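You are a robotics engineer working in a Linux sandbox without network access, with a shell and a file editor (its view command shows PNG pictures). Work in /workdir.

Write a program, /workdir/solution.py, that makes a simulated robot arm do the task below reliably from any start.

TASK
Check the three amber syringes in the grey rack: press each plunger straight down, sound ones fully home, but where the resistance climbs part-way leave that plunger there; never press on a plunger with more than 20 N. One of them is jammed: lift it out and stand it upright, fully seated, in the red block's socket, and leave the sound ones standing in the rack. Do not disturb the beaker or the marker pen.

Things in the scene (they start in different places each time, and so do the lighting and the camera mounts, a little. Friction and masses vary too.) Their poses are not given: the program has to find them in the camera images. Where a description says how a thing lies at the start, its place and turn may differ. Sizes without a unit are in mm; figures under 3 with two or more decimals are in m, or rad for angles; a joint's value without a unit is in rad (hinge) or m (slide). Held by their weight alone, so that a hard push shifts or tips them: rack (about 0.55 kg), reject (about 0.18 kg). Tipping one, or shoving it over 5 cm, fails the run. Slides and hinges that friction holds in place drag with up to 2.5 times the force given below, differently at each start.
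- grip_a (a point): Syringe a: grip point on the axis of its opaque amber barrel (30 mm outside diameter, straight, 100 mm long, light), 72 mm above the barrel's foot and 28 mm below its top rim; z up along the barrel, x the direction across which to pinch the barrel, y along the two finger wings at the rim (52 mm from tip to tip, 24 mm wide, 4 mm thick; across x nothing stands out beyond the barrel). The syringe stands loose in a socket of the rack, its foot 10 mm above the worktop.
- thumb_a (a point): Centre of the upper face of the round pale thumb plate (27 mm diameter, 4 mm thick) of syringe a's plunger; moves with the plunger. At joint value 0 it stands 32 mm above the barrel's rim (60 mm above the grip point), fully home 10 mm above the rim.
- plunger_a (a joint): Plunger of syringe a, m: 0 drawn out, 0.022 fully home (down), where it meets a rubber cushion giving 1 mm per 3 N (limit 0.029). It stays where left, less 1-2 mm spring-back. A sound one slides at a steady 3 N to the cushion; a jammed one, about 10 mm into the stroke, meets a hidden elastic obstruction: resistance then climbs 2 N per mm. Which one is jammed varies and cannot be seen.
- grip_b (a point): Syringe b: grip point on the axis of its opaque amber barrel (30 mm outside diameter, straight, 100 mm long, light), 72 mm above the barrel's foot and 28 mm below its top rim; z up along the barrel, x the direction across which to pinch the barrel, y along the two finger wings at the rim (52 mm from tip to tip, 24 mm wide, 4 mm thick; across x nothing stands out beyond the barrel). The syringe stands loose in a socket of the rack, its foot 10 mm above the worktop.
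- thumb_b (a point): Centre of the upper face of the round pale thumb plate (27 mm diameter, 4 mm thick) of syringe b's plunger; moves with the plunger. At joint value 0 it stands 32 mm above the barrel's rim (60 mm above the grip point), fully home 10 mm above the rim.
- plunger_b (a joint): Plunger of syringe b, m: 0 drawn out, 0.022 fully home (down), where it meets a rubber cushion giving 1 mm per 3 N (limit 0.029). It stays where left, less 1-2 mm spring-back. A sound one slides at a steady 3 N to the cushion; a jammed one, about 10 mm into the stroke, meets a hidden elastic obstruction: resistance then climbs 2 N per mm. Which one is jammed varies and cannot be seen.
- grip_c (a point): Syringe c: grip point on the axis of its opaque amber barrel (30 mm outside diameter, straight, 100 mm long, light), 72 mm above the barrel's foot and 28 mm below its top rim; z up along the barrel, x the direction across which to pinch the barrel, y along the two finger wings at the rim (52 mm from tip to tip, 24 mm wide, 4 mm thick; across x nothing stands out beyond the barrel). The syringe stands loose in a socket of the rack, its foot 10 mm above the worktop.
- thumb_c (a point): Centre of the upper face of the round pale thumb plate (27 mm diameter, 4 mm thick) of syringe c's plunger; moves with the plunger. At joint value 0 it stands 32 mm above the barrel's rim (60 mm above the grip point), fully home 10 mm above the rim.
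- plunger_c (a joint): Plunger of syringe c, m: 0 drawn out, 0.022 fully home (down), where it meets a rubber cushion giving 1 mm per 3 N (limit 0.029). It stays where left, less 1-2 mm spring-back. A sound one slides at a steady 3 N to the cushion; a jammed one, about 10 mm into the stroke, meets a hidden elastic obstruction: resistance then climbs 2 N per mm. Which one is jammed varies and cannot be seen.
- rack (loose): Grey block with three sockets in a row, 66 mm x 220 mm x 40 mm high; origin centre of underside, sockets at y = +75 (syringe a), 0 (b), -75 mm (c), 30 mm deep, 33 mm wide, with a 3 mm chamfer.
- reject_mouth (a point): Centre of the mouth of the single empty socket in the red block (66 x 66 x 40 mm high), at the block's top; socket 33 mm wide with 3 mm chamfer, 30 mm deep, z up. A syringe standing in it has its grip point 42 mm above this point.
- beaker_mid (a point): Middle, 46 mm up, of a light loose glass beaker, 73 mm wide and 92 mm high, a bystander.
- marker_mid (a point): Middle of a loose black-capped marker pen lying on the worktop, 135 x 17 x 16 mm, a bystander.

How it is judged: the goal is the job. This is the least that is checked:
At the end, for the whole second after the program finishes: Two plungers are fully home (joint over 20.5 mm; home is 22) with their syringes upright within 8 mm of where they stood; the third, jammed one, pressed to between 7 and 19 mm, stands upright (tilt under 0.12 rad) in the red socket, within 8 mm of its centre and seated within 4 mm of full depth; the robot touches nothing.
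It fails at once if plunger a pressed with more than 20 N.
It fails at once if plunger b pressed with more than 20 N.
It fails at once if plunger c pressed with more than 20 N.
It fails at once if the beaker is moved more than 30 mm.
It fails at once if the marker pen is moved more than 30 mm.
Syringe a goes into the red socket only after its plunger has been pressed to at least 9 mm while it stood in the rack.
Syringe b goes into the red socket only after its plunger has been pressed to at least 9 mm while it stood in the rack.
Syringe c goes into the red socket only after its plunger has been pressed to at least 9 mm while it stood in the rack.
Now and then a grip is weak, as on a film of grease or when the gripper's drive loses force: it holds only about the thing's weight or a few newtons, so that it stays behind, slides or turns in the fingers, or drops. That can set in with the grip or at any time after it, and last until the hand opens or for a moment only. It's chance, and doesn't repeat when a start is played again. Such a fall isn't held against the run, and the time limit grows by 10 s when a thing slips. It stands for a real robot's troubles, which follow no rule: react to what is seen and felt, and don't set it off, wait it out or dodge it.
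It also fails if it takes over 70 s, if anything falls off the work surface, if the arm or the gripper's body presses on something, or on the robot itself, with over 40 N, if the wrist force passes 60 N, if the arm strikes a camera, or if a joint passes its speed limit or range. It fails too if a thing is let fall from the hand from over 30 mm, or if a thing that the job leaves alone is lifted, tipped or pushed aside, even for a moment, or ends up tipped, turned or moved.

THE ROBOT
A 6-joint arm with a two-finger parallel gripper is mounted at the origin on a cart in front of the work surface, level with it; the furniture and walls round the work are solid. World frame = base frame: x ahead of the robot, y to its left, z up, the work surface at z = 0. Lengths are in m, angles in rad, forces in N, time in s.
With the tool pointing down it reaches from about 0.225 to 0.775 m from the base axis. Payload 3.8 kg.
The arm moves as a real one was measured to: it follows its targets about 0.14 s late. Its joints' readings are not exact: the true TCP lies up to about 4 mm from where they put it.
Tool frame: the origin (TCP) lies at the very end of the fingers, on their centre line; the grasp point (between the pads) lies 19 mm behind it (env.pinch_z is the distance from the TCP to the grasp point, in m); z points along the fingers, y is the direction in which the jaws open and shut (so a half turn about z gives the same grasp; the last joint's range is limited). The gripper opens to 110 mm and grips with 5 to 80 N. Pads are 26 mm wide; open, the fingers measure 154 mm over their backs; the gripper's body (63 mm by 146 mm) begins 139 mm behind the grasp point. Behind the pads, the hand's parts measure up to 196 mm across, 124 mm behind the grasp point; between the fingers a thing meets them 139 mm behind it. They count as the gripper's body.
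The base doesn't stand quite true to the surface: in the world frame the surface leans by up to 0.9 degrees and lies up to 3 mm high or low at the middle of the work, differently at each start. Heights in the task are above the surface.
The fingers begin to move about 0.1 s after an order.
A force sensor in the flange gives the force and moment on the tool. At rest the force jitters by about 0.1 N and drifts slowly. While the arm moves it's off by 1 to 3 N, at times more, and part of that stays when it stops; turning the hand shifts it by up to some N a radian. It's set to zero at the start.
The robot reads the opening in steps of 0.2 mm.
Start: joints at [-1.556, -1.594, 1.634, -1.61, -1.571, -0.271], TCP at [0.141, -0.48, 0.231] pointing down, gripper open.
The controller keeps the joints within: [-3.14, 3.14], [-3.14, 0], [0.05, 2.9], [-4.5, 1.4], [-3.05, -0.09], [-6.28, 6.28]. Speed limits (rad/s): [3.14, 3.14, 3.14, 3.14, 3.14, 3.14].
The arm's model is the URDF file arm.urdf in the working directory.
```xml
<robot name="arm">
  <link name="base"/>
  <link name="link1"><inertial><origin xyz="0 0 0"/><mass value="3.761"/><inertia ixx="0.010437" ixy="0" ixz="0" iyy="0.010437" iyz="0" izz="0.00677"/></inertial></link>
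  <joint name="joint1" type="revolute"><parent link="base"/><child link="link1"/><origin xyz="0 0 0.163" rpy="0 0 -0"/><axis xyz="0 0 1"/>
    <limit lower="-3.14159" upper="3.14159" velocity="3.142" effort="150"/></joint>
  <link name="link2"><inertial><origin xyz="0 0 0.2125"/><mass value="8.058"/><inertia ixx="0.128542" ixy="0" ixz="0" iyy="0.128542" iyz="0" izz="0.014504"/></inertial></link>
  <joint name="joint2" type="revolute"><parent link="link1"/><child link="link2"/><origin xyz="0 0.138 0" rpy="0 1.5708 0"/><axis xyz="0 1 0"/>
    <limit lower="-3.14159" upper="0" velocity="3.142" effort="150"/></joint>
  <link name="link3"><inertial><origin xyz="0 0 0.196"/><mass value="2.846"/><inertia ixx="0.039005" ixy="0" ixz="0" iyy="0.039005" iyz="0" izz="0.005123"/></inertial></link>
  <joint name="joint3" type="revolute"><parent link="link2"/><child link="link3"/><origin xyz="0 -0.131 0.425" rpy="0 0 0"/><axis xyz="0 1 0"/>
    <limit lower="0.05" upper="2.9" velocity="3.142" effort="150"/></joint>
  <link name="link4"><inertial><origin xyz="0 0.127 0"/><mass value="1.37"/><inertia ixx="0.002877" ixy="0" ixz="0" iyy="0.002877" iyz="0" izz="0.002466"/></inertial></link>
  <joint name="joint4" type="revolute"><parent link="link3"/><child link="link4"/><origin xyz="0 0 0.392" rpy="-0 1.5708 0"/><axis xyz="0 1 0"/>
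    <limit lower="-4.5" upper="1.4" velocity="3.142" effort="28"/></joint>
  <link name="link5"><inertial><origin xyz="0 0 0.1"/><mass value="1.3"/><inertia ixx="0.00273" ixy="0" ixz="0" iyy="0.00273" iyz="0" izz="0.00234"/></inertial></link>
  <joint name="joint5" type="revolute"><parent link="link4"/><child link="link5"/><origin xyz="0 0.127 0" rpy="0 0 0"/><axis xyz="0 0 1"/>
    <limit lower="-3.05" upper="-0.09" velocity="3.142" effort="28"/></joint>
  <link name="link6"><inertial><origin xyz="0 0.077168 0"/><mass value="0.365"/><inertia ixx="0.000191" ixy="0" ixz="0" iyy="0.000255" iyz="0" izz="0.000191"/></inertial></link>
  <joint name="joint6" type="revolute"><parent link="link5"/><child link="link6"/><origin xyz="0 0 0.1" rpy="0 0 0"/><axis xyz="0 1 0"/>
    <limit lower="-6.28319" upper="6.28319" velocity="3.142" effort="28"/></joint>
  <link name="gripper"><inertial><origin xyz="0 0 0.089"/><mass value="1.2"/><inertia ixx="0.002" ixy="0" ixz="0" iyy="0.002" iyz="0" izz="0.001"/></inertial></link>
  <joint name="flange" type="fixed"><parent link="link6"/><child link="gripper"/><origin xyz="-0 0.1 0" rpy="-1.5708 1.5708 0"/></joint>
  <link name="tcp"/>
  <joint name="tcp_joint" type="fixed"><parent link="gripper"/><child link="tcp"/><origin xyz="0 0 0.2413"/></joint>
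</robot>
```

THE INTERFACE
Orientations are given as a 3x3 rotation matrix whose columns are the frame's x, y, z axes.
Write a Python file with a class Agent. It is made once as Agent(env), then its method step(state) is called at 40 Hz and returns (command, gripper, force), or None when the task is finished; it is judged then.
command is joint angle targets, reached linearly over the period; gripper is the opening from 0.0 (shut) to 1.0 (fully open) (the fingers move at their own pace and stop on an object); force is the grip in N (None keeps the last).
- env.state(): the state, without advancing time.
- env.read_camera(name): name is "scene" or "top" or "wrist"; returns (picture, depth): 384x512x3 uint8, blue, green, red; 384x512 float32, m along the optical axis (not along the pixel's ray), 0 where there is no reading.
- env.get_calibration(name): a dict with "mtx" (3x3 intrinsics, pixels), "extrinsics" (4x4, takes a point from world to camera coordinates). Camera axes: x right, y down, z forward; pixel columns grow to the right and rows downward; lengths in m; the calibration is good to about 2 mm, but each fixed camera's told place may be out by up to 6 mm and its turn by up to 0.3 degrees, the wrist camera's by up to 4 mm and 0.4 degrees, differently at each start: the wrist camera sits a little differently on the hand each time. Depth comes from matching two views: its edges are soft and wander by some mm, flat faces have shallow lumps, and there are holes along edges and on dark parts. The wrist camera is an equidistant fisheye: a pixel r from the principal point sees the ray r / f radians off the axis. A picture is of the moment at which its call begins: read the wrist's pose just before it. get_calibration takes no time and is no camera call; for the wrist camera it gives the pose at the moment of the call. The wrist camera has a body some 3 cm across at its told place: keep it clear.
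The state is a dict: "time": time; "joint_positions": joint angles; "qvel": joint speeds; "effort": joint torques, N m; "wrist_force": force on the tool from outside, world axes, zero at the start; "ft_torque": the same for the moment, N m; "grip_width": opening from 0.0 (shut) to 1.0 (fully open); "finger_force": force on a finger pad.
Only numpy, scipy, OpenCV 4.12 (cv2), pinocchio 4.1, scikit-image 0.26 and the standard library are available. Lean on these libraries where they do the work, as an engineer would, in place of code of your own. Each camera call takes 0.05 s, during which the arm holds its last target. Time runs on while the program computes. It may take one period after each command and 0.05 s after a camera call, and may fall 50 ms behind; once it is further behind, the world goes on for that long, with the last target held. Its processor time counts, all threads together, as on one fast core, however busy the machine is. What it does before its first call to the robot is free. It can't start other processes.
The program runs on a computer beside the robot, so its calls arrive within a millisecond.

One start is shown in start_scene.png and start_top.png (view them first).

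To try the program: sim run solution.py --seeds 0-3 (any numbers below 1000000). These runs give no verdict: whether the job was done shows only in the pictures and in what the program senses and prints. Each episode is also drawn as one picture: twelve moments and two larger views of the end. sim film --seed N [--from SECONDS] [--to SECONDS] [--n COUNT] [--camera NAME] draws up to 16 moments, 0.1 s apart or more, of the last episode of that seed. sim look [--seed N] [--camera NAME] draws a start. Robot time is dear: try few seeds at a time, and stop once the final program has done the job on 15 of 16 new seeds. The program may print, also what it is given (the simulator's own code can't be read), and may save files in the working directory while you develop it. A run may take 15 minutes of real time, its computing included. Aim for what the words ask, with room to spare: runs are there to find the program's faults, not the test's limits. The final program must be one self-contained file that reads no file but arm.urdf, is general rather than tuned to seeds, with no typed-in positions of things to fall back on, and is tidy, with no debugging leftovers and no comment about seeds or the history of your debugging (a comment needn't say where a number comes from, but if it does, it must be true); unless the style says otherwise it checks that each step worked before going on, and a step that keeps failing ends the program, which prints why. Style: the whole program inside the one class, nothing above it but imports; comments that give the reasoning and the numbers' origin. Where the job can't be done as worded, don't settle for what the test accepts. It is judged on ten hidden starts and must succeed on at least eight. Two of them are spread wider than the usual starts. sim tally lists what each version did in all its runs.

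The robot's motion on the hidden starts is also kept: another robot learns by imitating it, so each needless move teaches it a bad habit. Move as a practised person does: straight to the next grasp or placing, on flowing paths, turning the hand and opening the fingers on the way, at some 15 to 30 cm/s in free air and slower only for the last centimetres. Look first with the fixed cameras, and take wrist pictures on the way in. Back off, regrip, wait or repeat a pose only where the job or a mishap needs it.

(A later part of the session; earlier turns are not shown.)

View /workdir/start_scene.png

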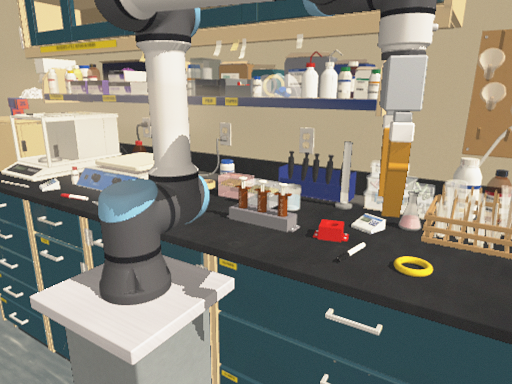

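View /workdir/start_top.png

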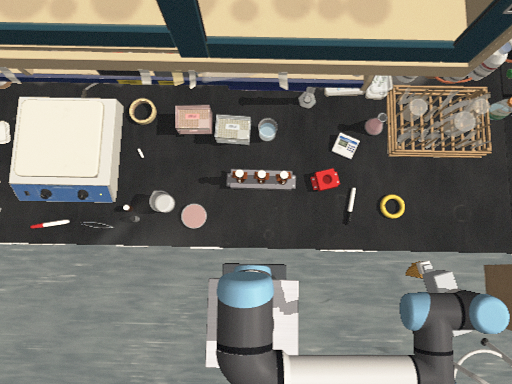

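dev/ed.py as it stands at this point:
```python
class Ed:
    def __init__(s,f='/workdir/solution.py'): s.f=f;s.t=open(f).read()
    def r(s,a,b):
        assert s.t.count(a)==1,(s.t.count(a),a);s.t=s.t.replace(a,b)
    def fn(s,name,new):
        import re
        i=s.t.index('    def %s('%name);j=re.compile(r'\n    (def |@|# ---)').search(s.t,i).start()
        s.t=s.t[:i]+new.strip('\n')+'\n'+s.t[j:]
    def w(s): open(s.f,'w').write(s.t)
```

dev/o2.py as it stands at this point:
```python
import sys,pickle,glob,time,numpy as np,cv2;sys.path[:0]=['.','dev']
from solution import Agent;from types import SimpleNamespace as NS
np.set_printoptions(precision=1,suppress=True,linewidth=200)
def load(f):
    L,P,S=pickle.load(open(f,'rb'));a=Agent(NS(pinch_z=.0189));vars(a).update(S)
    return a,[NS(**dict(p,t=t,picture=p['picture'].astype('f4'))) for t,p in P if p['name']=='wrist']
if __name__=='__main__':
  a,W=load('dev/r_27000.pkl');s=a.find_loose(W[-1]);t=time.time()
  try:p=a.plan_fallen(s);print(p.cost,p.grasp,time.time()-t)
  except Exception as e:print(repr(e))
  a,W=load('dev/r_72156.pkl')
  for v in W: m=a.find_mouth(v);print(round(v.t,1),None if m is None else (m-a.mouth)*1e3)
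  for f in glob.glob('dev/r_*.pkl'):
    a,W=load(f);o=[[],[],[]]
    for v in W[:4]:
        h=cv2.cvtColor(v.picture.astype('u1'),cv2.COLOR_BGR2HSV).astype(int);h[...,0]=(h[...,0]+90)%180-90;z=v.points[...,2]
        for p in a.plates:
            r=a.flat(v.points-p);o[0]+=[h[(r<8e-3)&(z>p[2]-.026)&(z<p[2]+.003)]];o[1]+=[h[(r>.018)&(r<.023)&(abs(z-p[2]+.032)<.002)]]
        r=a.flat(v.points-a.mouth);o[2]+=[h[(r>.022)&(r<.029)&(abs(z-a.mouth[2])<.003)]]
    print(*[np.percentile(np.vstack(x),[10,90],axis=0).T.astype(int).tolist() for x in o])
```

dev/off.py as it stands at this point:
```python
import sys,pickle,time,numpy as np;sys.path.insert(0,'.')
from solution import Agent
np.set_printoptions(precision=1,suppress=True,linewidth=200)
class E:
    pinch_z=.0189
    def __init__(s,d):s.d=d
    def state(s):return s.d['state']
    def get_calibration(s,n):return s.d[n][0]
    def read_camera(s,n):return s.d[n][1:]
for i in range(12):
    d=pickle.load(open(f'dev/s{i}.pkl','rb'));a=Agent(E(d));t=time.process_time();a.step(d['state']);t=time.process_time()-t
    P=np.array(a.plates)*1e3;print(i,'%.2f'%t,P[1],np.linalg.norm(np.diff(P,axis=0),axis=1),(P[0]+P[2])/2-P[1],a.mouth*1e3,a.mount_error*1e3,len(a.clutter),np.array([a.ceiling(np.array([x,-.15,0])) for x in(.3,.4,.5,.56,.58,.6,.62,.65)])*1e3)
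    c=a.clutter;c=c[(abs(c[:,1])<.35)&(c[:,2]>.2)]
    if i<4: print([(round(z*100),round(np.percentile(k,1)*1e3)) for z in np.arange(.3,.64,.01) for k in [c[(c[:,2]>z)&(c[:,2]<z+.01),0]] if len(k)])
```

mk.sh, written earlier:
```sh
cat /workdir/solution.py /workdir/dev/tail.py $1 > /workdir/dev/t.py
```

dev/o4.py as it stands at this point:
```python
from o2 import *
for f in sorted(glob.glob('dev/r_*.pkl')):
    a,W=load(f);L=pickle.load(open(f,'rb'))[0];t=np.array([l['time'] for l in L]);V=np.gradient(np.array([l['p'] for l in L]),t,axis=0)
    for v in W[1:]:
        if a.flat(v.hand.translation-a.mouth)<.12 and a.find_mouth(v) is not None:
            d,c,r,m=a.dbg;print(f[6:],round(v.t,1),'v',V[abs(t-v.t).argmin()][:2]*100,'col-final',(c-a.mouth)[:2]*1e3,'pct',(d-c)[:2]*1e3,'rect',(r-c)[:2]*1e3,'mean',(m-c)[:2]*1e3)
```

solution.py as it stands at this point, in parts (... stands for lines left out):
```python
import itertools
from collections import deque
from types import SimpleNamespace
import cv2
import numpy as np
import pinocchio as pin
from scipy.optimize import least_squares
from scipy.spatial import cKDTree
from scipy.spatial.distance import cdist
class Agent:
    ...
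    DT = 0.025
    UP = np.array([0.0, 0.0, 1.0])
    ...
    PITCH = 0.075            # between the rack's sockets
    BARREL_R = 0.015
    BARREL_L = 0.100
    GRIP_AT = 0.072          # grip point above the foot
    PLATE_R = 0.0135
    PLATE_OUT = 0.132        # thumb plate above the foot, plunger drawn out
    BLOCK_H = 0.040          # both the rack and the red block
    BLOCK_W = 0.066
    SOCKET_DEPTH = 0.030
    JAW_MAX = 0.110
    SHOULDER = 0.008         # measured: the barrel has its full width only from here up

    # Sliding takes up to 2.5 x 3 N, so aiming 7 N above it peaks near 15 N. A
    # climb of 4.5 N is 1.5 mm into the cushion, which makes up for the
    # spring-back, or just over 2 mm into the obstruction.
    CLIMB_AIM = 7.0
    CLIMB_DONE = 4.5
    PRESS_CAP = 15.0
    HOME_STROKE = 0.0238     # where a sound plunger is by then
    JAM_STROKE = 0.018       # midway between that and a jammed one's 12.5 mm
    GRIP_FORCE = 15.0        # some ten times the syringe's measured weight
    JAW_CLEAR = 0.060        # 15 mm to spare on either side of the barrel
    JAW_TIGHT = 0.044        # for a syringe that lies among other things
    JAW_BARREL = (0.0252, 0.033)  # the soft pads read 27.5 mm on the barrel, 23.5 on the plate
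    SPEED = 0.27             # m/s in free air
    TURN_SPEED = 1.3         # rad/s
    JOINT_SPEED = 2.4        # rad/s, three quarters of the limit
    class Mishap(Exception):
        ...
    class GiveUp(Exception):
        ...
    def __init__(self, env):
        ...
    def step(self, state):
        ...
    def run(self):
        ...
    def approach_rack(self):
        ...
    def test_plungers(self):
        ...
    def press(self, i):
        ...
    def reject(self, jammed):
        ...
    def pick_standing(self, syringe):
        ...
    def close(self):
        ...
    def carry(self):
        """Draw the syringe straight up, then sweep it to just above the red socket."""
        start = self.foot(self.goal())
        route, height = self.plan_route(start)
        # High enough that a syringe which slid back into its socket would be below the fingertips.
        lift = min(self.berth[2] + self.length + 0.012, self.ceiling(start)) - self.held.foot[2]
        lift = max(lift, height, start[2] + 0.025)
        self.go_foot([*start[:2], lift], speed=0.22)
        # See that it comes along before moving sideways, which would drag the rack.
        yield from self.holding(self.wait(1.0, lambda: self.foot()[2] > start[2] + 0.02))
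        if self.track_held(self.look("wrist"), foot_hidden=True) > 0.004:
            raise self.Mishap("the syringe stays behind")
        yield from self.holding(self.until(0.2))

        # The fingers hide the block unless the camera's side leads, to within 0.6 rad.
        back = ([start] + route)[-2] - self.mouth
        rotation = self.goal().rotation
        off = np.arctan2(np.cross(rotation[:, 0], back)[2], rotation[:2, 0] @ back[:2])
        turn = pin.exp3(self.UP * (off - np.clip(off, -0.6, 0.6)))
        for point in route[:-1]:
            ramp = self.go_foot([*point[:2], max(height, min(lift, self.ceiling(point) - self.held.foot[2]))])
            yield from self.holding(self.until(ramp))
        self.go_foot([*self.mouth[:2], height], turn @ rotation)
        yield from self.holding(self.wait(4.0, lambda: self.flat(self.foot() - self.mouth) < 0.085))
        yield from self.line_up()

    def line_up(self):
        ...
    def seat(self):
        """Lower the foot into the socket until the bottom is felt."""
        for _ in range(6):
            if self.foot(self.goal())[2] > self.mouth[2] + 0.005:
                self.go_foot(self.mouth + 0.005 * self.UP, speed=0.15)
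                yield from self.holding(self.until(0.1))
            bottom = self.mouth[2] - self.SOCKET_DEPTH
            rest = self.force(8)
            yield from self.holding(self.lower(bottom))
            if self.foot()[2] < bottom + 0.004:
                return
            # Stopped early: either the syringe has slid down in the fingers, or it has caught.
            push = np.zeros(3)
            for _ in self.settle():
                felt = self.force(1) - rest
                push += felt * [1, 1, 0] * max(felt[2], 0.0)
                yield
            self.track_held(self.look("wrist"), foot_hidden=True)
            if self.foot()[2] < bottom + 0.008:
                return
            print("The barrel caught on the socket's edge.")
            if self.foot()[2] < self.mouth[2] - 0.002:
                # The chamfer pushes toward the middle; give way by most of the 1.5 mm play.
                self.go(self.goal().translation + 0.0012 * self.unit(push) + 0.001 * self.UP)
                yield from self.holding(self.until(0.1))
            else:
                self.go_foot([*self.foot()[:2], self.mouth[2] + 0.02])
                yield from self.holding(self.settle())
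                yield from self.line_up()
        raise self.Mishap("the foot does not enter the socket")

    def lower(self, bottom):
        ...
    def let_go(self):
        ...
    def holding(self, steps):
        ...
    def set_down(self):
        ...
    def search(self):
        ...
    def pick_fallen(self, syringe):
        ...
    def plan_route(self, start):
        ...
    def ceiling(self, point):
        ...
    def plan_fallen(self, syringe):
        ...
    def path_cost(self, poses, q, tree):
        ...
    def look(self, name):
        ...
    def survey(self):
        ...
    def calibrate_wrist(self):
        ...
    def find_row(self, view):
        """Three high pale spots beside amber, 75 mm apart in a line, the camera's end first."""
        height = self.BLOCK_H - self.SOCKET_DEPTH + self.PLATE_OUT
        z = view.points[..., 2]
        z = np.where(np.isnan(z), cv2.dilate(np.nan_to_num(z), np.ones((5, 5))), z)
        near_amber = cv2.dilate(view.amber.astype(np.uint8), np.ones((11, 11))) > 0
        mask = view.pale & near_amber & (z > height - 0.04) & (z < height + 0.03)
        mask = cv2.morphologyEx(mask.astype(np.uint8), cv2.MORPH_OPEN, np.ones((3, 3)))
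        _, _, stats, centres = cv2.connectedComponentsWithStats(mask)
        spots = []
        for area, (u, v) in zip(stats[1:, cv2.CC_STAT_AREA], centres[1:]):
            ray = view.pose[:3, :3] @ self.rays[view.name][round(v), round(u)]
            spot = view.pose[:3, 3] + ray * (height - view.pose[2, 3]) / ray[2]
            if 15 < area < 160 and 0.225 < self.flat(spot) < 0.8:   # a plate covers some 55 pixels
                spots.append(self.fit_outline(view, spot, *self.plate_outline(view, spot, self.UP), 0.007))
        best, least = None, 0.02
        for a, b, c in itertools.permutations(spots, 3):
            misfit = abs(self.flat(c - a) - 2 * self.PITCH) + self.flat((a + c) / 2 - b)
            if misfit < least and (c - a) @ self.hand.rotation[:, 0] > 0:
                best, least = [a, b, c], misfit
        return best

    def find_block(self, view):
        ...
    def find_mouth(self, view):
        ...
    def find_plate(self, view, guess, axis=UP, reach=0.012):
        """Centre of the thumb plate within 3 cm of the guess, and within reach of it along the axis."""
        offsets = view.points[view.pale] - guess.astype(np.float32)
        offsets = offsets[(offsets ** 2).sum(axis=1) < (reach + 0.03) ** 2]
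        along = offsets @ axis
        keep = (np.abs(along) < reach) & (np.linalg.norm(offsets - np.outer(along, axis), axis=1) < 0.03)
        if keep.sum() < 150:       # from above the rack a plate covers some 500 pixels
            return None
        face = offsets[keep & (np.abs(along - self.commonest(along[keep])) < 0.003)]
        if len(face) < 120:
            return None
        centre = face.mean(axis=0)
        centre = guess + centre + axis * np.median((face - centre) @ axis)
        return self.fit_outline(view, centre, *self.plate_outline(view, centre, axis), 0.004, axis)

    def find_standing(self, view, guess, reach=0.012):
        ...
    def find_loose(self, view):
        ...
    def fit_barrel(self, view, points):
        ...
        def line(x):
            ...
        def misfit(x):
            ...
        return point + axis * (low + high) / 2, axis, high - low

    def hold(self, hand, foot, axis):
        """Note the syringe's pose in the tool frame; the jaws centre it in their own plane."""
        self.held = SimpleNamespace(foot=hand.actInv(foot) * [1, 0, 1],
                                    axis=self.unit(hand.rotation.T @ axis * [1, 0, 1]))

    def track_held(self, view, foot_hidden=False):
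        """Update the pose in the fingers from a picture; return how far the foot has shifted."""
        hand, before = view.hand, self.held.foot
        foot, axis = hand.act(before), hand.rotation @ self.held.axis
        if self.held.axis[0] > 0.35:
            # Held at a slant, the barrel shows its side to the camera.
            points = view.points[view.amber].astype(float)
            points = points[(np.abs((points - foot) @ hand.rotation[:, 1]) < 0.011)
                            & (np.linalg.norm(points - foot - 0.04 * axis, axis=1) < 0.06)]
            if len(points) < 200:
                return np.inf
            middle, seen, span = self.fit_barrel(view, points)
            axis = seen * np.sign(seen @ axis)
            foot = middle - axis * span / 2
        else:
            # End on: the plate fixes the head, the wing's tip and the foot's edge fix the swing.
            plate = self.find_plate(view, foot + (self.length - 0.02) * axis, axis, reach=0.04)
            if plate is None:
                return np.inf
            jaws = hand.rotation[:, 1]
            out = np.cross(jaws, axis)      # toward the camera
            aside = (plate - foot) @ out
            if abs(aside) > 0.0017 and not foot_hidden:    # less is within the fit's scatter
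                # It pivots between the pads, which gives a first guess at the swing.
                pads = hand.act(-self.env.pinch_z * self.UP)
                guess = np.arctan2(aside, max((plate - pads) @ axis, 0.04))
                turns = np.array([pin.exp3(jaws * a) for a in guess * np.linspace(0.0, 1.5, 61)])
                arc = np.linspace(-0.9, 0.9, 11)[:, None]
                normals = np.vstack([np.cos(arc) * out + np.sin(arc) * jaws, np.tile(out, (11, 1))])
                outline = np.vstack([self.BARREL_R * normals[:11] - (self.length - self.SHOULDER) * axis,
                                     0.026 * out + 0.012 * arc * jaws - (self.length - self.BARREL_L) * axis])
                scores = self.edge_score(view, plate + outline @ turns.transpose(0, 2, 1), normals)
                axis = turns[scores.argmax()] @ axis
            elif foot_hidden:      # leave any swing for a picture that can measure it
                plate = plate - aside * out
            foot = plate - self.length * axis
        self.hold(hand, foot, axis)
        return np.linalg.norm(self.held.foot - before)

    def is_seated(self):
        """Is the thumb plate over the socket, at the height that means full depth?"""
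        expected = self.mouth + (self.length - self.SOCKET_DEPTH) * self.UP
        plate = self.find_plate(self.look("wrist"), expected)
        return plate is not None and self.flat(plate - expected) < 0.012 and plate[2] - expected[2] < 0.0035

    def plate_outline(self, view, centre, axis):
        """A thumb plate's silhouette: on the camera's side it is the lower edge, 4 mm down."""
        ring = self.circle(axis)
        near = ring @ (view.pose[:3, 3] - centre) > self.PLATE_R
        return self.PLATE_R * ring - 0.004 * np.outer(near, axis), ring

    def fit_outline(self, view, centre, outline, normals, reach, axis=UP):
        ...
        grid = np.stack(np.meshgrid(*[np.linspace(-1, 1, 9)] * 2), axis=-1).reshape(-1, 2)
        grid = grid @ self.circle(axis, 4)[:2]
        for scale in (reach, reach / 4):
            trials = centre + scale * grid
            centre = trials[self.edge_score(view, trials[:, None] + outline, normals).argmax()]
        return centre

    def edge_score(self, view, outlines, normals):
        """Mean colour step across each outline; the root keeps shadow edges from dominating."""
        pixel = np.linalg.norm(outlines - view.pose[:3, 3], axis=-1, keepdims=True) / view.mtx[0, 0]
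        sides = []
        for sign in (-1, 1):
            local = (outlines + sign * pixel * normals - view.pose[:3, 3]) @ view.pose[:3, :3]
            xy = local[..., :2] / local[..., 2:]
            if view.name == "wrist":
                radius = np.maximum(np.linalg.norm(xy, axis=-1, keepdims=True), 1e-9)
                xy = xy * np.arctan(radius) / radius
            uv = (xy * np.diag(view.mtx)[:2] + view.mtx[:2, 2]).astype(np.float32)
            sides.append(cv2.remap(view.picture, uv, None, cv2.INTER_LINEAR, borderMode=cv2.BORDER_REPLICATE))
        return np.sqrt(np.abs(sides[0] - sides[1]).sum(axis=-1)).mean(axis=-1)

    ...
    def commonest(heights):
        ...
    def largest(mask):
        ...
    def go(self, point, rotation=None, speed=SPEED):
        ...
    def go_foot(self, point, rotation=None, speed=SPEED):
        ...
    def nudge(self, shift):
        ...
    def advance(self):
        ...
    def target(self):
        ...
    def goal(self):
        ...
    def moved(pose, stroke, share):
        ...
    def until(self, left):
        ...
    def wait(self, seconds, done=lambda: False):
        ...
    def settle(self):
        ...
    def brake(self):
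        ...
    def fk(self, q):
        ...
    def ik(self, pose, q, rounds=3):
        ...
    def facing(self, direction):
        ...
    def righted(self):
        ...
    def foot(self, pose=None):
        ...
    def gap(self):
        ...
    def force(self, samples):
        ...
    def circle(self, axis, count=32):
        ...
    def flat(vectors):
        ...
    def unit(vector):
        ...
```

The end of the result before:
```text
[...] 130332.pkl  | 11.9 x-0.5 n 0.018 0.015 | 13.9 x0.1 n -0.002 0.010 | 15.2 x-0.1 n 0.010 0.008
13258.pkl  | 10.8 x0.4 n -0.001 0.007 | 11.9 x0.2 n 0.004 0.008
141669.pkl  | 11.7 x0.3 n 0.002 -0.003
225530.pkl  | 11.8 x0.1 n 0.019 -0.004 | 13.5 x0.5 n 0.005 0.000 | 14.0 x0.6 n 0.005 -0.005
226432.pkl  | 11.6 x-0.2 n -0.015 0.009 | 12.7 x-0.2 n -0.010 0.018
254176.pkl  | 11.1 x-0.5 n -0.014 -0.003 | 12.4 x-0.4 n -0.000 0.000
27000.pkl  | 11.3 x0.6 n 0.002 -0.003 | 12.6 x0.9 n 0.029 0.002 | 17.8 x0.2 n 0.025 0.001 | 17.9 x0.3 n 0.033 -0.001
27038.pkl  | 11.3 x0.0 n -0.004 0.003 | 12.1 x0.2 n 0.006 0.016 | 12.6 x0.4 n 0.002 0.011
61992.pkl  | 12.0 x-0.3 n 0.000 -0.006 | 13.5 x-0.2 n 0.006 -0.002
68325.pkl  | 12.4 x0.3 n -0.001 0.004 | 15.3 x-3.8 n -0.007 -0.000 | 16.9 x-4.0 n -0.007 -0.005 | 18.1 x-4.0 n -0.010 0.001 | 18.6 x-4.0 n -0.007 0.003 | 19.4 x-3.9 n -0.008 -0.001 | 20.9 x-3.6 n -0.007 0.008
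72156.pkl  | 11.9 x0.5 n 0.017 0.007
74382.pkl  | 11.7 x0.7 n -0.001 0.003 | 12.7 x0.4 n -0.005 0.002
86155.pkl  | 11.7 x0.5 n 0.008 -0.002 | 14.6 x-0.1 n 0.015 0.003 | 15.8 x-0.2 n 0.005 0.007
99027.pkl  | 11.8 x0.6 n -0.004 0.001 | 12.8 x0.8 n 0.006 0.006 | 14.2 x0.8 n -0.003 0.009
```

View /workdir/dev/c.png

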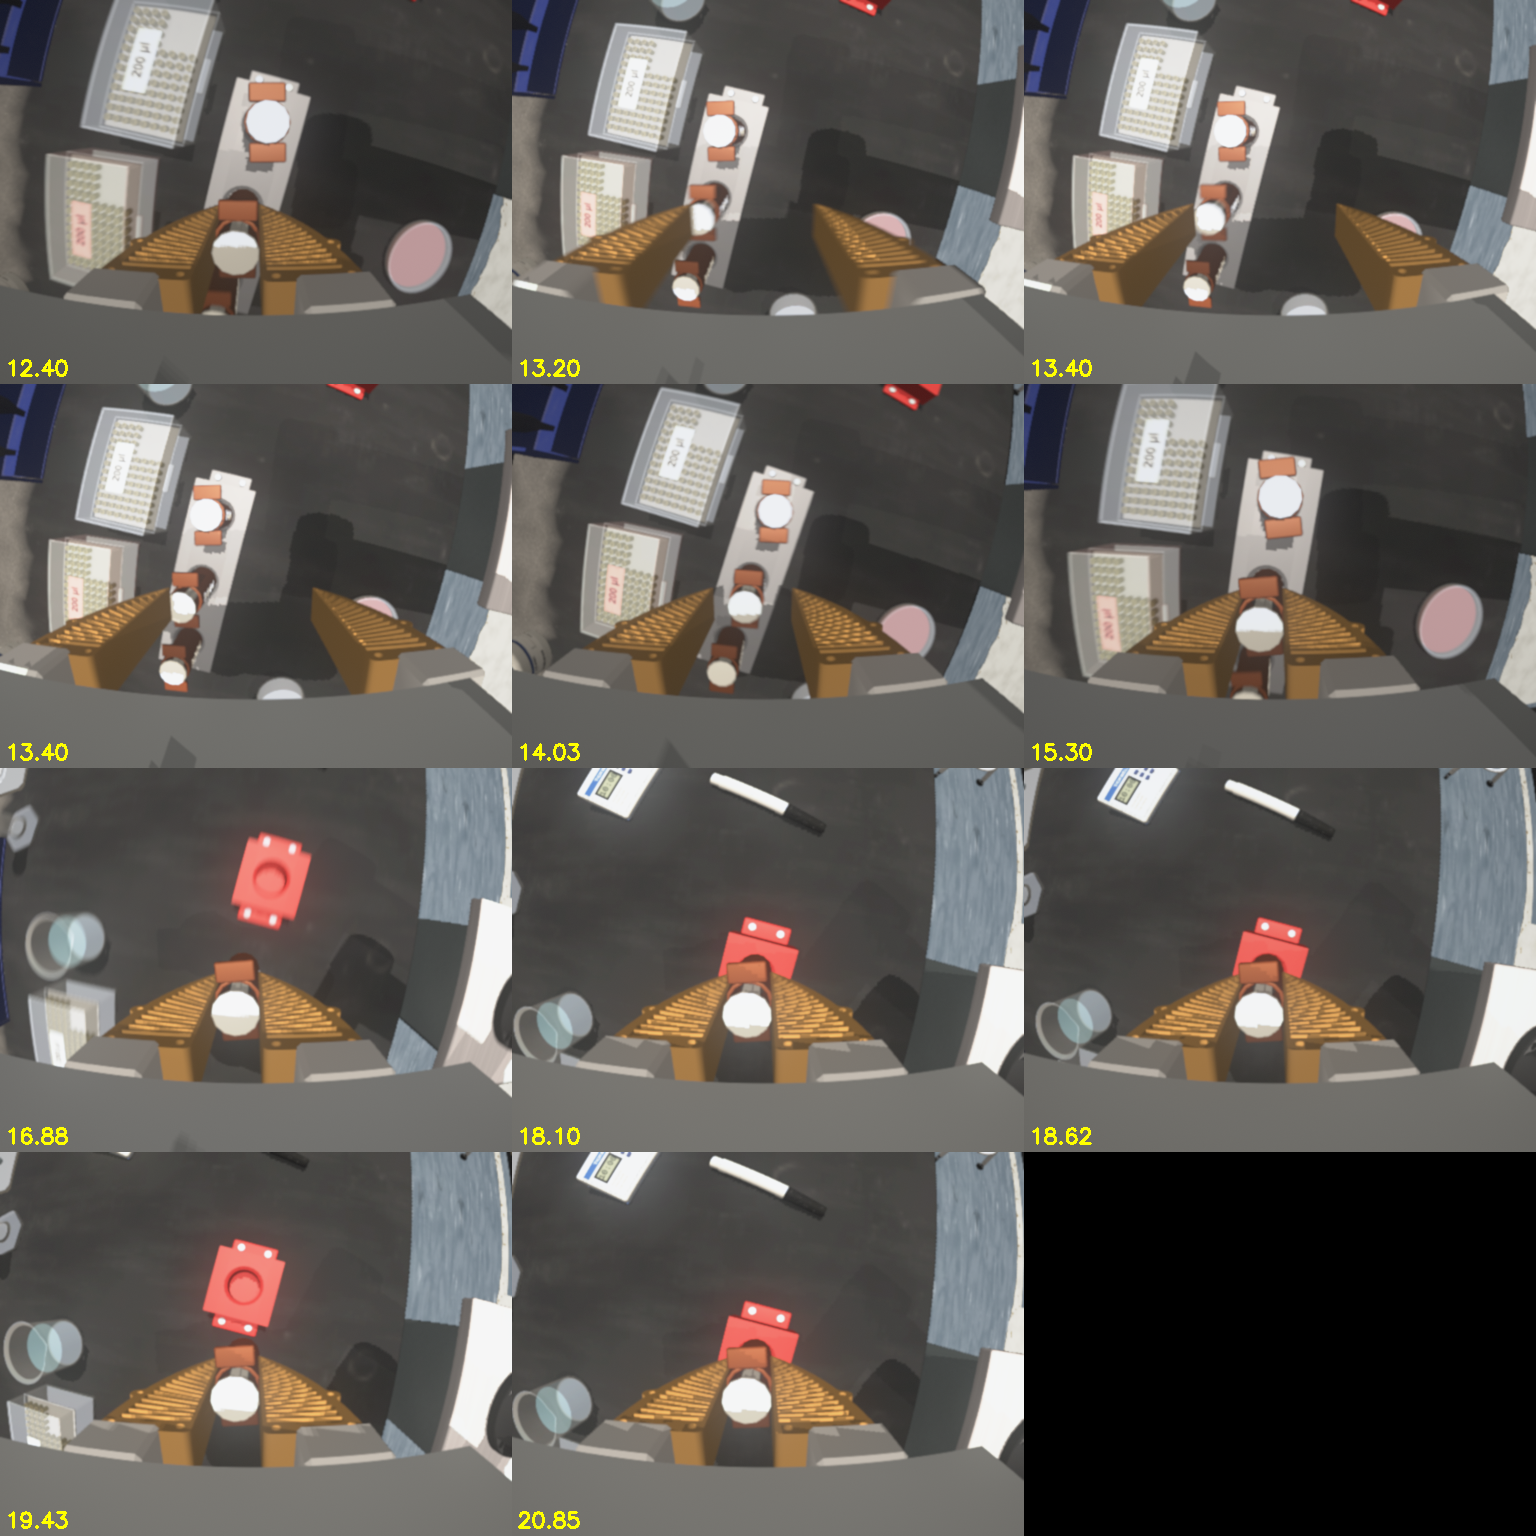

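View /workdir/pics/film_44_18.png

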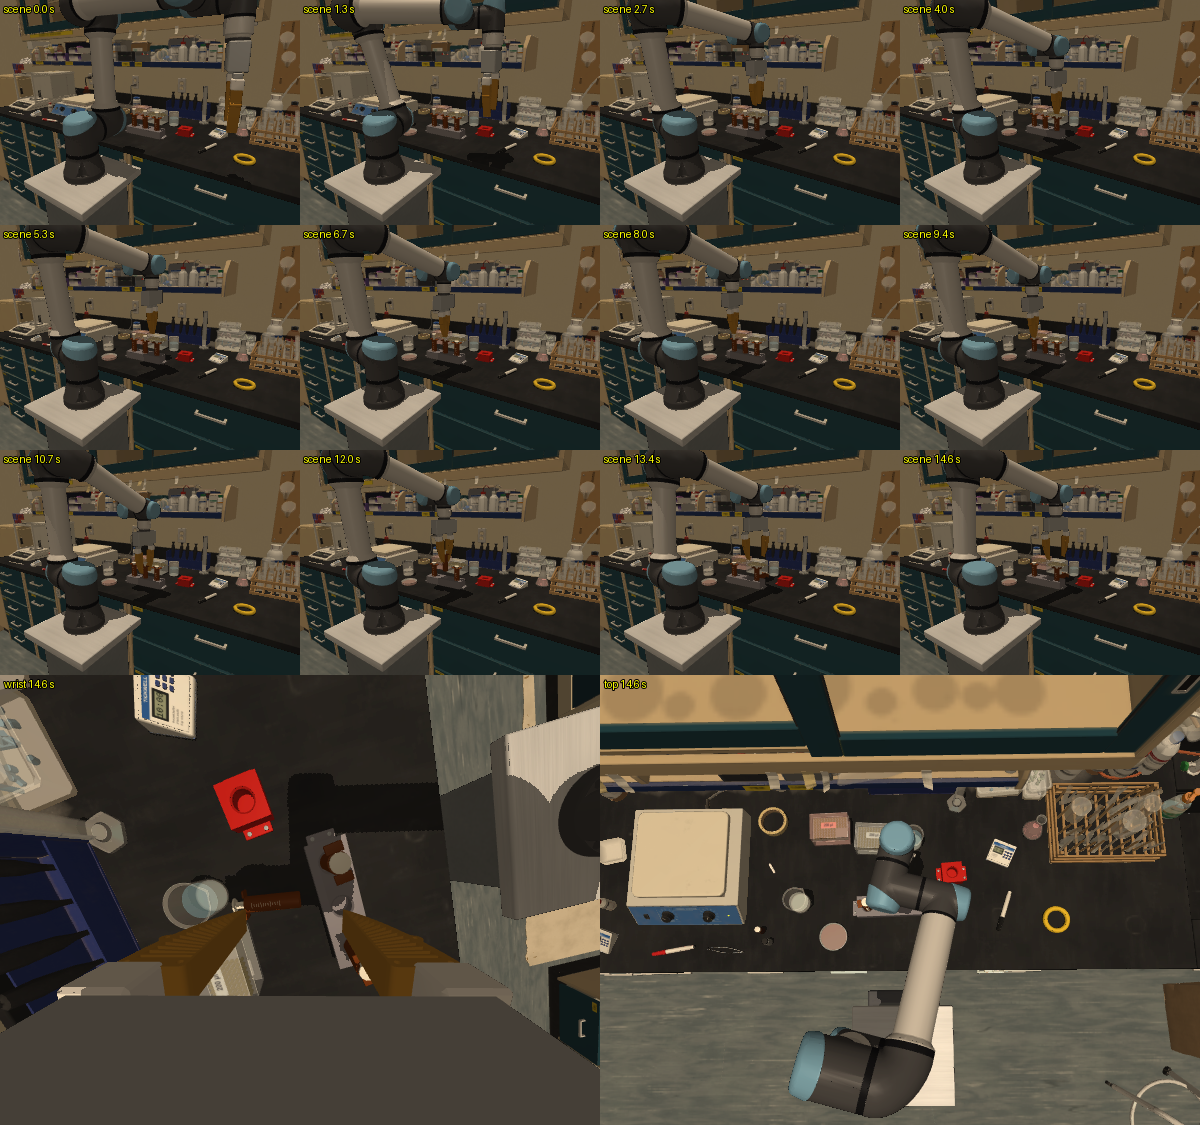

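```bash
cd /workdir/dev; python3 - <<'E'
from ed import Ed
e=Ed()
i=e.t.index("            # End on: the plate fixes");j=e.t.index("            foot = plate - self.length * axis")
e.t=e.t[:i]+'''            # End on, the thumb plate gives the head's place and its slope gives the swing.
            plate = self.find_plate(view, foot + (self.length - 0.025) * axis, axis, reach=0.045)
            if plate is None:
                return np.inf
            offsets = view.points[view.pale] - plate
            face = offsets[np.linalg.norm(offsets, axis=1) < 0.0105]     # inside the soft edge
            normal = np.linalg.eigh(np.cov(face.T))[1][:, 0] if len(face) > 50 else axis
            normal = normal * np.sign(normal @ axis)
            if abs((normal - axis) @ hand.rotation[:, 0]) > 0.028:       # the slope scatters by 0.01 rad
                axis = normal
                refit = self.find_plate(view, plate, axis)
                plate = plate if refit is None else refit
'''+e.t[j:]
e.t=e.t.replace(", foot_hidden=True","").replace(", foot_hidden=False","")
e.r("    SHOULDER = 0.008         # measured: the barrel has its full width only from here up\n","")
e.r("""        return self.fit_outline(view, centre, *self.plate_outline(view, centre, axis), 0.004, axis)""","""        # Shadows and blur can mislead the colour edges, so they may only trim this.
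        return self.fit_plate_edge(view, centre, 0.001, axis)""")
e.r("self.fit_outline(view, spot, *self.plate_outline(view, spot, self.UP), 0.007)","self.fit_plate_edge(view, spot, 0.007)")
i=e.t.index("    def plate_outline");j=e.t.index("    def edge_score")
e.t=e.t[:i]+'''    def fit_plate_edge(self, view, centre, reach, axis=UP):
        """Slide a thumb plate's outline across its axis, coarsely and then finely, onto the colour edges."""
        ring = self.circle(axis)
        # On the camera's side the silhouette is the plate's lower edge, 4 mm down.
        near = ring @ (view.pose[:3, 3] - centre) > self.PLATE_R
        outline = self.PLATE_R * ring - 0.004 * np.outer(near, axis)
        grid = np.stack(np.meshgrid(*[np.linspace(-1, 1, 9)] * 2), axis=-1).reshape(-1, 2)
        grid = grid @ self.circle(axis, 4)[:2]
        for scale in (reach, reach / 4):
            trials = centre + scale * grid
            centre = trials[self.edge_score(view, trials[:, None] + outline, ring).argmax()]
        return centre

'''+e.t[j:]
e.w()
E
cd ..; cat > dev/o6.py <<'E'
from o2 import *
R={}
for f in sorted(glob.glob('dev/r_*.pkl')):
    a,W=load(f);o=a.fit_plate_edge
    for n,v in enumerate(W[1:5]):
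        def g(v,c,r,ax):
            q=o(v,c,.004,ax);R.setdefault(n,[]).append((v.hand.rotation.T@(q-c))[:2]*1e3);return q
        a.fit_plate_edge=g
        for p in (a.plates[:2] if n==0 else [a.berth+[0,0,.12]] if n==1 else [v.hand.act(np.array([0,0,-.066]))]): a.find_plate(v,p)
for n,r in R.items(): r=np.array(r);print(n,len(r),np.percentile(r,[0,10,50,90,100],axis=0).T.round(1).tolist())
E
python3 dev/o6.py; python3 dev/off.py | grep -v '^\[' | cut -c1-95
cat > dev/f4.py <<'E'

def _fault(s,r):
    return r
_c=_A.line_up
def _lu(s):
    if s.nf==0:
        s.nf=1;print('INJECT swing');yield from s.settle();s.GRIP_FORCE=5
        x=s.goal().rotation[:,0];p=s.plates[1]*[1,1,0]+[0,0,s.floor]
        b=s.berth
        s.go_foot(s.foot()+[0,0,.09]);yield from s.settle();s.go_foot(b+[0,0,.14]);yield from s.settle();s.go_foot(b+[0,0,.018],speed=.1);yield from s.settle()
        s.go_foot(b+[0,0,.018]+x*.012*(1 if s.key%2 else -1),speed=.02);yield from s.settle();s.GRIP_FORCE=15
        s.go_foot(s.foot()+[0,0,.125],speed=.1);yield from s.settle();s.go_foot(s.mouth+.07*x+[0,0,.11]);yield from s.settle();s.go_foot(s.mouth+.07*x+[0,0,.025]);yield from s.settle()
    yield from _c(s)
Agent.line_up=_lu
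E
sh dev/mk.sh dev/f3.py; sim run dev/t.py --seeds 15 | grep -v 'Plunger\|seen-depth';sh dev/mk.sh dev/f4.py; sim run dev/t.py --seeds 0,2 | grep -v 'Plunger\|seen-depth'
```

```text
0 33 [[0.3, 0.9, 1.8, 3.2, 4.8], [-0.6, -0.1, 0.7, 1.6, 2.6]]
1 17 [[-0.6, -0.3, 0.2, 0.8, 1.0], [-0.2, 0.0, 0.5, 0.6, 1.7]]
2 15 [[0.5, 0.7, 1.0, 1.2, 1.3], [-0.3, -0.2, -0.1, 0.1, 0.1]]
3 9 [[0.5, 0.7, 1.0, 1.3, 1.5], [-0.2, -0.1, -0.0, 0.1, 0.2]]
0 0.08 [511.1 125.  142. ] [74.7 74.7] [ 0.1 -0.   0. ] [ 417.7 -202.8   40. ] [ 1.2 -1.5 -2.1]
1 0.05 [552.9 192.4 142. ] [75.1 75.4] [-0.1  0.1  0. ] [ 543.3 -257.9   40. ] [ 0.7  2.  -0.5]
2 0.05 [548.8  48.  142. ] [75.  75.1] [0.9 0.1 0. ] [ 434.  -266.8   40. ] [ 2.3 -1.1  1. ] 13
3 0.05 [482.3 -39.1 142. ] [74.8 75.5] [0.3 0.4 0. ] [ 377.2 -273.3   40. ] [-1.2 -0.7 -1.9] 13
4 0.06 [543.  154.4 142. ] [74.9 75.7] [0.3 0.3 0. ] [ 468.8 -227.8   40. ] [-1.7 -0.5  2.7] 13
5 0.06 [466.8 -14.  142. ] [74.7 75.5] [-0.2  0.4  0. ] [ 555.4 -215.2   40. ] [-3.8 -1.8  2.1]
6 0.05 [502.   39.1 142. ] [74.9 75.2] [0.1 0.2 0. ] [ 629.5 -144.3   40. ] [-0.3 -1.9 -2.4] 13
7 0.05 [528.9 112.6 142. ] [74.2 74.2] [0.1 0.  0. ] [ 437.2 -138.2   40. ] [-0.1  0.2 -0.3] 13
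8 0.05 [488.3  63.5 142. ] [75.2 74.9] [-0.5 -0.2  0. ] [ 524.  -185.6   40. ] [ 0.4  0.7 -0.5]
9 0.06 [581.3 128.8 142. ] [74.1 75.9] [0.2 0.9 0. ] [ 446.  -136.8   40. ] [-1.2 -2.4 -1.4] 13
10 0.07 [508.   83.3 142. ] [75.1 74.8] [-0.5  0.1  0. ] [ 425.7 -144.1   40. ] [1. 2. 2.] 1396
11 0.07 [469.4 119.6 142. ] [74.4 75. ] [-0.   0.4  0. ] [ 404.2 -199.6   40. ] [ 2.4 -2.2  1.5
seed 15: ran (20.8 s)
  peaks (forces smoothed over 0.04 s; joint_speed as a share of its limit): {'wrist_N': 14.74, 'joint_speed': 0.26}
  printed:
    key 68325
    The resistance climbed at [23.6 12.3 23.8] mm.
      route [584.5 192.8   8.9] 2 0.064 shiftz -1.2
     12.35 held [-0.  -0.  53.1] -> [ 0.4  0.  52.9] ax 0.000
    INJECT 0.04 12.475
    Mishap at 12.8 s: the barrel slid out of the fingers.
     13.15 loose wrist (array([582.2, 193.2,   9. ]), array([  0.,   0., 100.]))
     13.35 loose wrist (array([581.9, 193.8,   9. ]), array([  0.,   0., 100.]))
      seated False None len 119.8
      route [587.1 191.4   8.9] 2 0.064 shiftz -1.2
     15.22 held [ 0.   0.  53.1] -> [ 3.1  0.  52.8] ax -0.000
     16.80 held [ 3.1  0.  52.8] -> [ 2.9  0.  52.8] ax -0.000
      mouth [ 459.5 -122.1   38.8] [-3.7 -0.2 -0.7]
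      18.48 lowered 0.5
      seated True [ 0.3 -0.3  0.4] len 120.0
    Done: two plungers are home and the jammed syringe is seated in the red block.
      end 19.4
seed 15 drawn, picture: /workdir/pics/film_45_15.png
1 run
seed 0: ran (27.55 s)
  peaks (forces smoothed over 0.04 s; joint_speed as a share of its limit): {'wrist_N': 15.5, 'joint_speed': 0.31}
  printed:
    key 61992
    The resistance climbed at [23.8 12.2 23.5] mm.
      route [503.8 125.9   9.7] 2 0.065 shiftz -0.3
     12.07 held [-0.   0.  53.1] -> [-0.3 -0.  53.5] ax 0.000
    INJECT swing
     23.18 held [-0.3 -0.  53.5] -> [10.5  0.  58.1] ax -0.133
      mouth [ 411.6 -201.9   39.7] [2.9 4.2 0.5]
      25.23 lowered -1.2
      seated True [ 0.4 -0.3 -0.2] len 118.8
    Done: two plungers are home and the jammed syringe is seated in the red block.
      end 26.2
seed 2: ran (27.12 s)
  peaks (forces smoothed over 0.04 s; joint_speed as a share of its limit): {'wrist_N': 13.3, 'joint_speed': 0.23}
  printed:
    key 99027
    The resistance climbed at [11.8 23.7 23.8] mm.
      route [547.7 -26.5   5.9] 1 0.06 shiftz -4.9
     11.90 held [ 0.  -0.  53.1] -> [ 0.6 -0.  52.6] ax -0.000
    INJECT swing
     22.00 held [ 0.6 -0.  52.6] -> [-10.4  -0.   52.1] ax 0.133
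      mouth [ 427.4 -266.2   35.1] [1.  0.3 1.2]
      23.10 lowered 24.5
     23.55 held [-10.4  -0.   52.1] -> [-10.5  -0.   52.1] ax 0.133
    The barrel caught on the socket's edge.
      24.80 lowered 0.6
      seated True [0.4 2.4 0.5] len 119.1
    Done: two plungers are home and the jammed syringe is seated in the red block.
      end 25.8
seed 0 drawn, picture: /workdir/pics/film_47_0.png
seed 2 drawn, picture: /workdir/pics/film_47_2.png
2 run
```

```bash
cd /workdir/dev; python3 - <<'E'
from ed import Ed
e=Ed()
e.r("""        centre = face.mean(axis=0)
        centre = guess + centre + axis * np.median((face - centre) @ axis)
""","""        # The middle of its area: the points themselves crowd toward the camera.
        face = face[np.linalg.norm(face - np.median(face, axis=0), axis=1) < self.PLATE_R + 0.004]
        plane = self.circle(axis, 4)[:2]
        area = cv2.moments(cv2.convexHull((face @ plane.T).astype(np.float32)))
        if area["m00"] < 0.5 * np.pi * self.PLATE_R ** 2:
            return None
        centre = guess + np.array([area["m10"], area["m01"]]) / area["m00"] @ plane + axis * np.median(face @ axis)
""")
e.w()
E
cd ..; python3 dev/o6.py; sh dev/mk.sh; sim run dev/t.py --seeds 100-107 | grep -v 'Plunger\|seen-depth\|drawn\|printed\|key\|end '
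```

```text
0 32 [[-0.3, -0.0, 0.9, 2.6, 4.3], [-0.2, -0.1, 0.5, 1.5, 2.9]]
1 17 [[-1.0, -0.9, -0.5, 0.1, 0.4], [-0.2, -0.1, 0.2, 0.6, 0.7]]
2 16 [[-0.5, -0.3, -0.2, 0.1, 0.3], [-0.2, -0.2, -0.0, 0.1, 0.5]]
3 9 [[-0.8, -0.6, -0.1, 0.1, 0.3], [-0.2, -0.2, -0.1, 0.2, 0.2]]
seed 100: ran (17.1 s)
  peaks (forces smoothed over 0.04 s; joint_speed as a share of its limit): {'wrist_N': 15.86, 'joint_speed': 0.27}
    The resistance climbed at [23.7 23.8 11.6] mm.
      route [557.5 177.9  20.4] 2 0.074 shiftz 9.1
     11.40 held [ 0.  -0.  53.1] -> [ 0.5 -0.  52.8] ax -0.000
     13.10 held [ 0.5 -0.  52.8] -> [ 0.4 -0.  52.8] ax -0.000
      mouth [ 450.1 -162.1   49.1] [-0.4 -3.5 -0.2]
      14.78 lowered 0.5
      seated True [0.5 0.6 0.4] len 119.3
    Done: two plungers are home and the jammed syringe is seated in the red block.
seed 101: ran (17.22 s)
  peaks (forces smoothed over 0.04 s; joint_speed as a share of its limit): {'wrist_N': 13.12, 'joint_speed': 0.32}
    The resistance climbed at [23.8 11.7 23.1] mm.
      route [451.3 104.7   2.6] 2 0.075 shiftz -8.0
     11.50 held [-0.   0.  53.1] -> [ 0.4  0.  53. ] ax -0.000
     13.07 held [ 0.4  0.  53. ] -> [ 0.  0. 53.] ax -0.000
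      mouth [ 515.4 -233.1   32. ] [-0.4 -2.1  0.3]
      14.90 lowered 0.2
      seated True [ 0.4 -0.2  0.5] len 120.2
    Done: two plungers are home and the jammed syringe is seated in the red block.
seed 102: ran (18.6 s)
  peaks (forces smoothed over 0.04 s; joint_speed as a share of its limit): {'wrist_N': 13.67, 'joint_speed': 0.25}
    The resistance climbed at [23.7 23.8 11.9] mm.
      route [511.5 251.9   9.4] 2 0.064 shiftz -1.0
     11.82 held [-0.   0.  53.1] -> [ 0.1  0.  52.9] ax -0.000
     13.70 held [ 0.1  0.  52.9] -> [ 0.   0.  52.8] ax -0.000
      mouth [ 470.6 -152.2   39. ] [-1.  -4.3  0.7]
      14.57 lowered 24.5
     15.03 held [ 0.   0.  52.8] -> [-0.1  0.  52.8] ax -0.000
    The barrel caught on the socket's edge.
      16.27 lowered 0.6
      seated True [0.3 1.1 0.7] len 119.0
    Done: two plungers are home and the jammed syringe is seated in the red block.
seed 103: ran (17.45 s)
  peaks (forces smoothed over 0.04 s; joint_speed as a share of its limit): {'wrist_N': 11.64, 'joint_speed': 0.24}
    The resistance climbed at [11.2 23.2 23.8] mm.
      route [556.7  39.7   6.9] 1 0.062 shiftz -3.4
     12.25 held [ 0.   0.  53.1] -> [-0.2  0.  53. ] ax 0.000
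     13.45 held [-0.2  0.  53. ] -> [-0.5  0.  58. ] ax 0.000
      mouth [ 547.  -244.8   36.6] [-0.8 -3.3  2.1]
      15.12 lowered 0.1
      seated True [0.3 0.6 0.5] len 120.1
    Done: two plungers are home and the jammed syringe is seated in the red block.
seed 104: ran (17.47 s)
  peaks (forces smoothed over 0.04 s; joint_speed as a share of its limit): {'wrist_N': 14.49, 'joint_speed': 0.24}
    The resistance climbed at [23.8 12.3 23.7] mm.
      route [526.1 151.4  13.5] 2 0.068 shiftz 2.6
     11.82 held [ 0.  -0.  53.1] -> [-0.  0. 53.] ax -0.000
     13.40 held [-0.  0. 53.] -> [ 0.  0. 53.] ax -0.000
      mouth [ 507.6 -175.8   42.6] [-7.   0.3  0.6]
      15.15 lowered -0.1
      seated True [-0.2 -0.1  0.2] len 119.5
    Done: two plungers are home and the jammed syringe is seated in the red block.
seed 105: ran (18.37 s)
  peaks (forces smoothed over 0.04 s; joint_speed as a share of its limit): {'wrist_N': 12.81, 'joint_speed': 0.3}
    The resistance climbed at [23.3 12.2 23.8] mm.
      route [527.7 192.3  13.4] 2 0.105 shiftz 3.1
     12.22 held [ 0.   0.  53.1] -> [ 1.7  0.  53.2] ax -0.000
     14.07 held [ 1.7  0.  53.2] -> [ 0.3  0.  53.2] ax -0.000
      mouth [ 570.3 -206.1   43.1] [ 1.2 -1.8  2.3]
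      16.05 lowered -0.4
      seated True [0.5 0.6 0. ] len 118.8
    Done: two plungers are home and the jammed syringe is seated in the red block.
seed 106: ran (16.7 s)
  peaks (forces smoothed over 0.04 s; joint_speed as a share of its limit): {'wrist_N': 14.05, 'joint_speed': 0.27}
    The resistance climbed at [12.4 23.8 23.6] mm.
      route [519.3  -1.   11.7] 1 0.066 shiftz 1.4
     11.90 held [ 0.   0.  53.1] -> [-0.   0.  52.9] ax 0.000
     12.68 held [-0.   0.  52.9] -> [ 0.1  0.  52.8] ax 0.000
      mouth [ 511.8 -168.8   41.4] [-1.3 -0.1  0.7]
      14.38 lowered 0.2
      seated True [ 0.2 -0.1  0.3] len 118.7
    Done: two plungers are home and the jammed syringe is seated in the red block.
seed 107: ran (16.52 s)
  peaks (forces smoothed over 0.04 s; joint_speed as a share of its limit): {'wrist_N': 11.86, 'joint_speed': 0.28}
    The resistance climbed at [12.3 23.8 23.4] mm.
      route [500.1 -26.6   5.7] 1 0.06 shiftz -5.2
     11.70 held [-0.   0.  53.1] -> [ 0.2  0.  55.1] ax 0.000
     12.55 held [ 0.2  0.  55.1] -> [ 0.2  0.  55.2] ax 0.000
      mouth [ 529.7 -211.6   34.8] [-1.1 -0.8  0.3]
      14.20 lowered 0.7
      seated True [0.3 0.1 0.6] len 119.9
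    Done: two plungers are home and the jammed syringe is seated in the red block.
8 run
```

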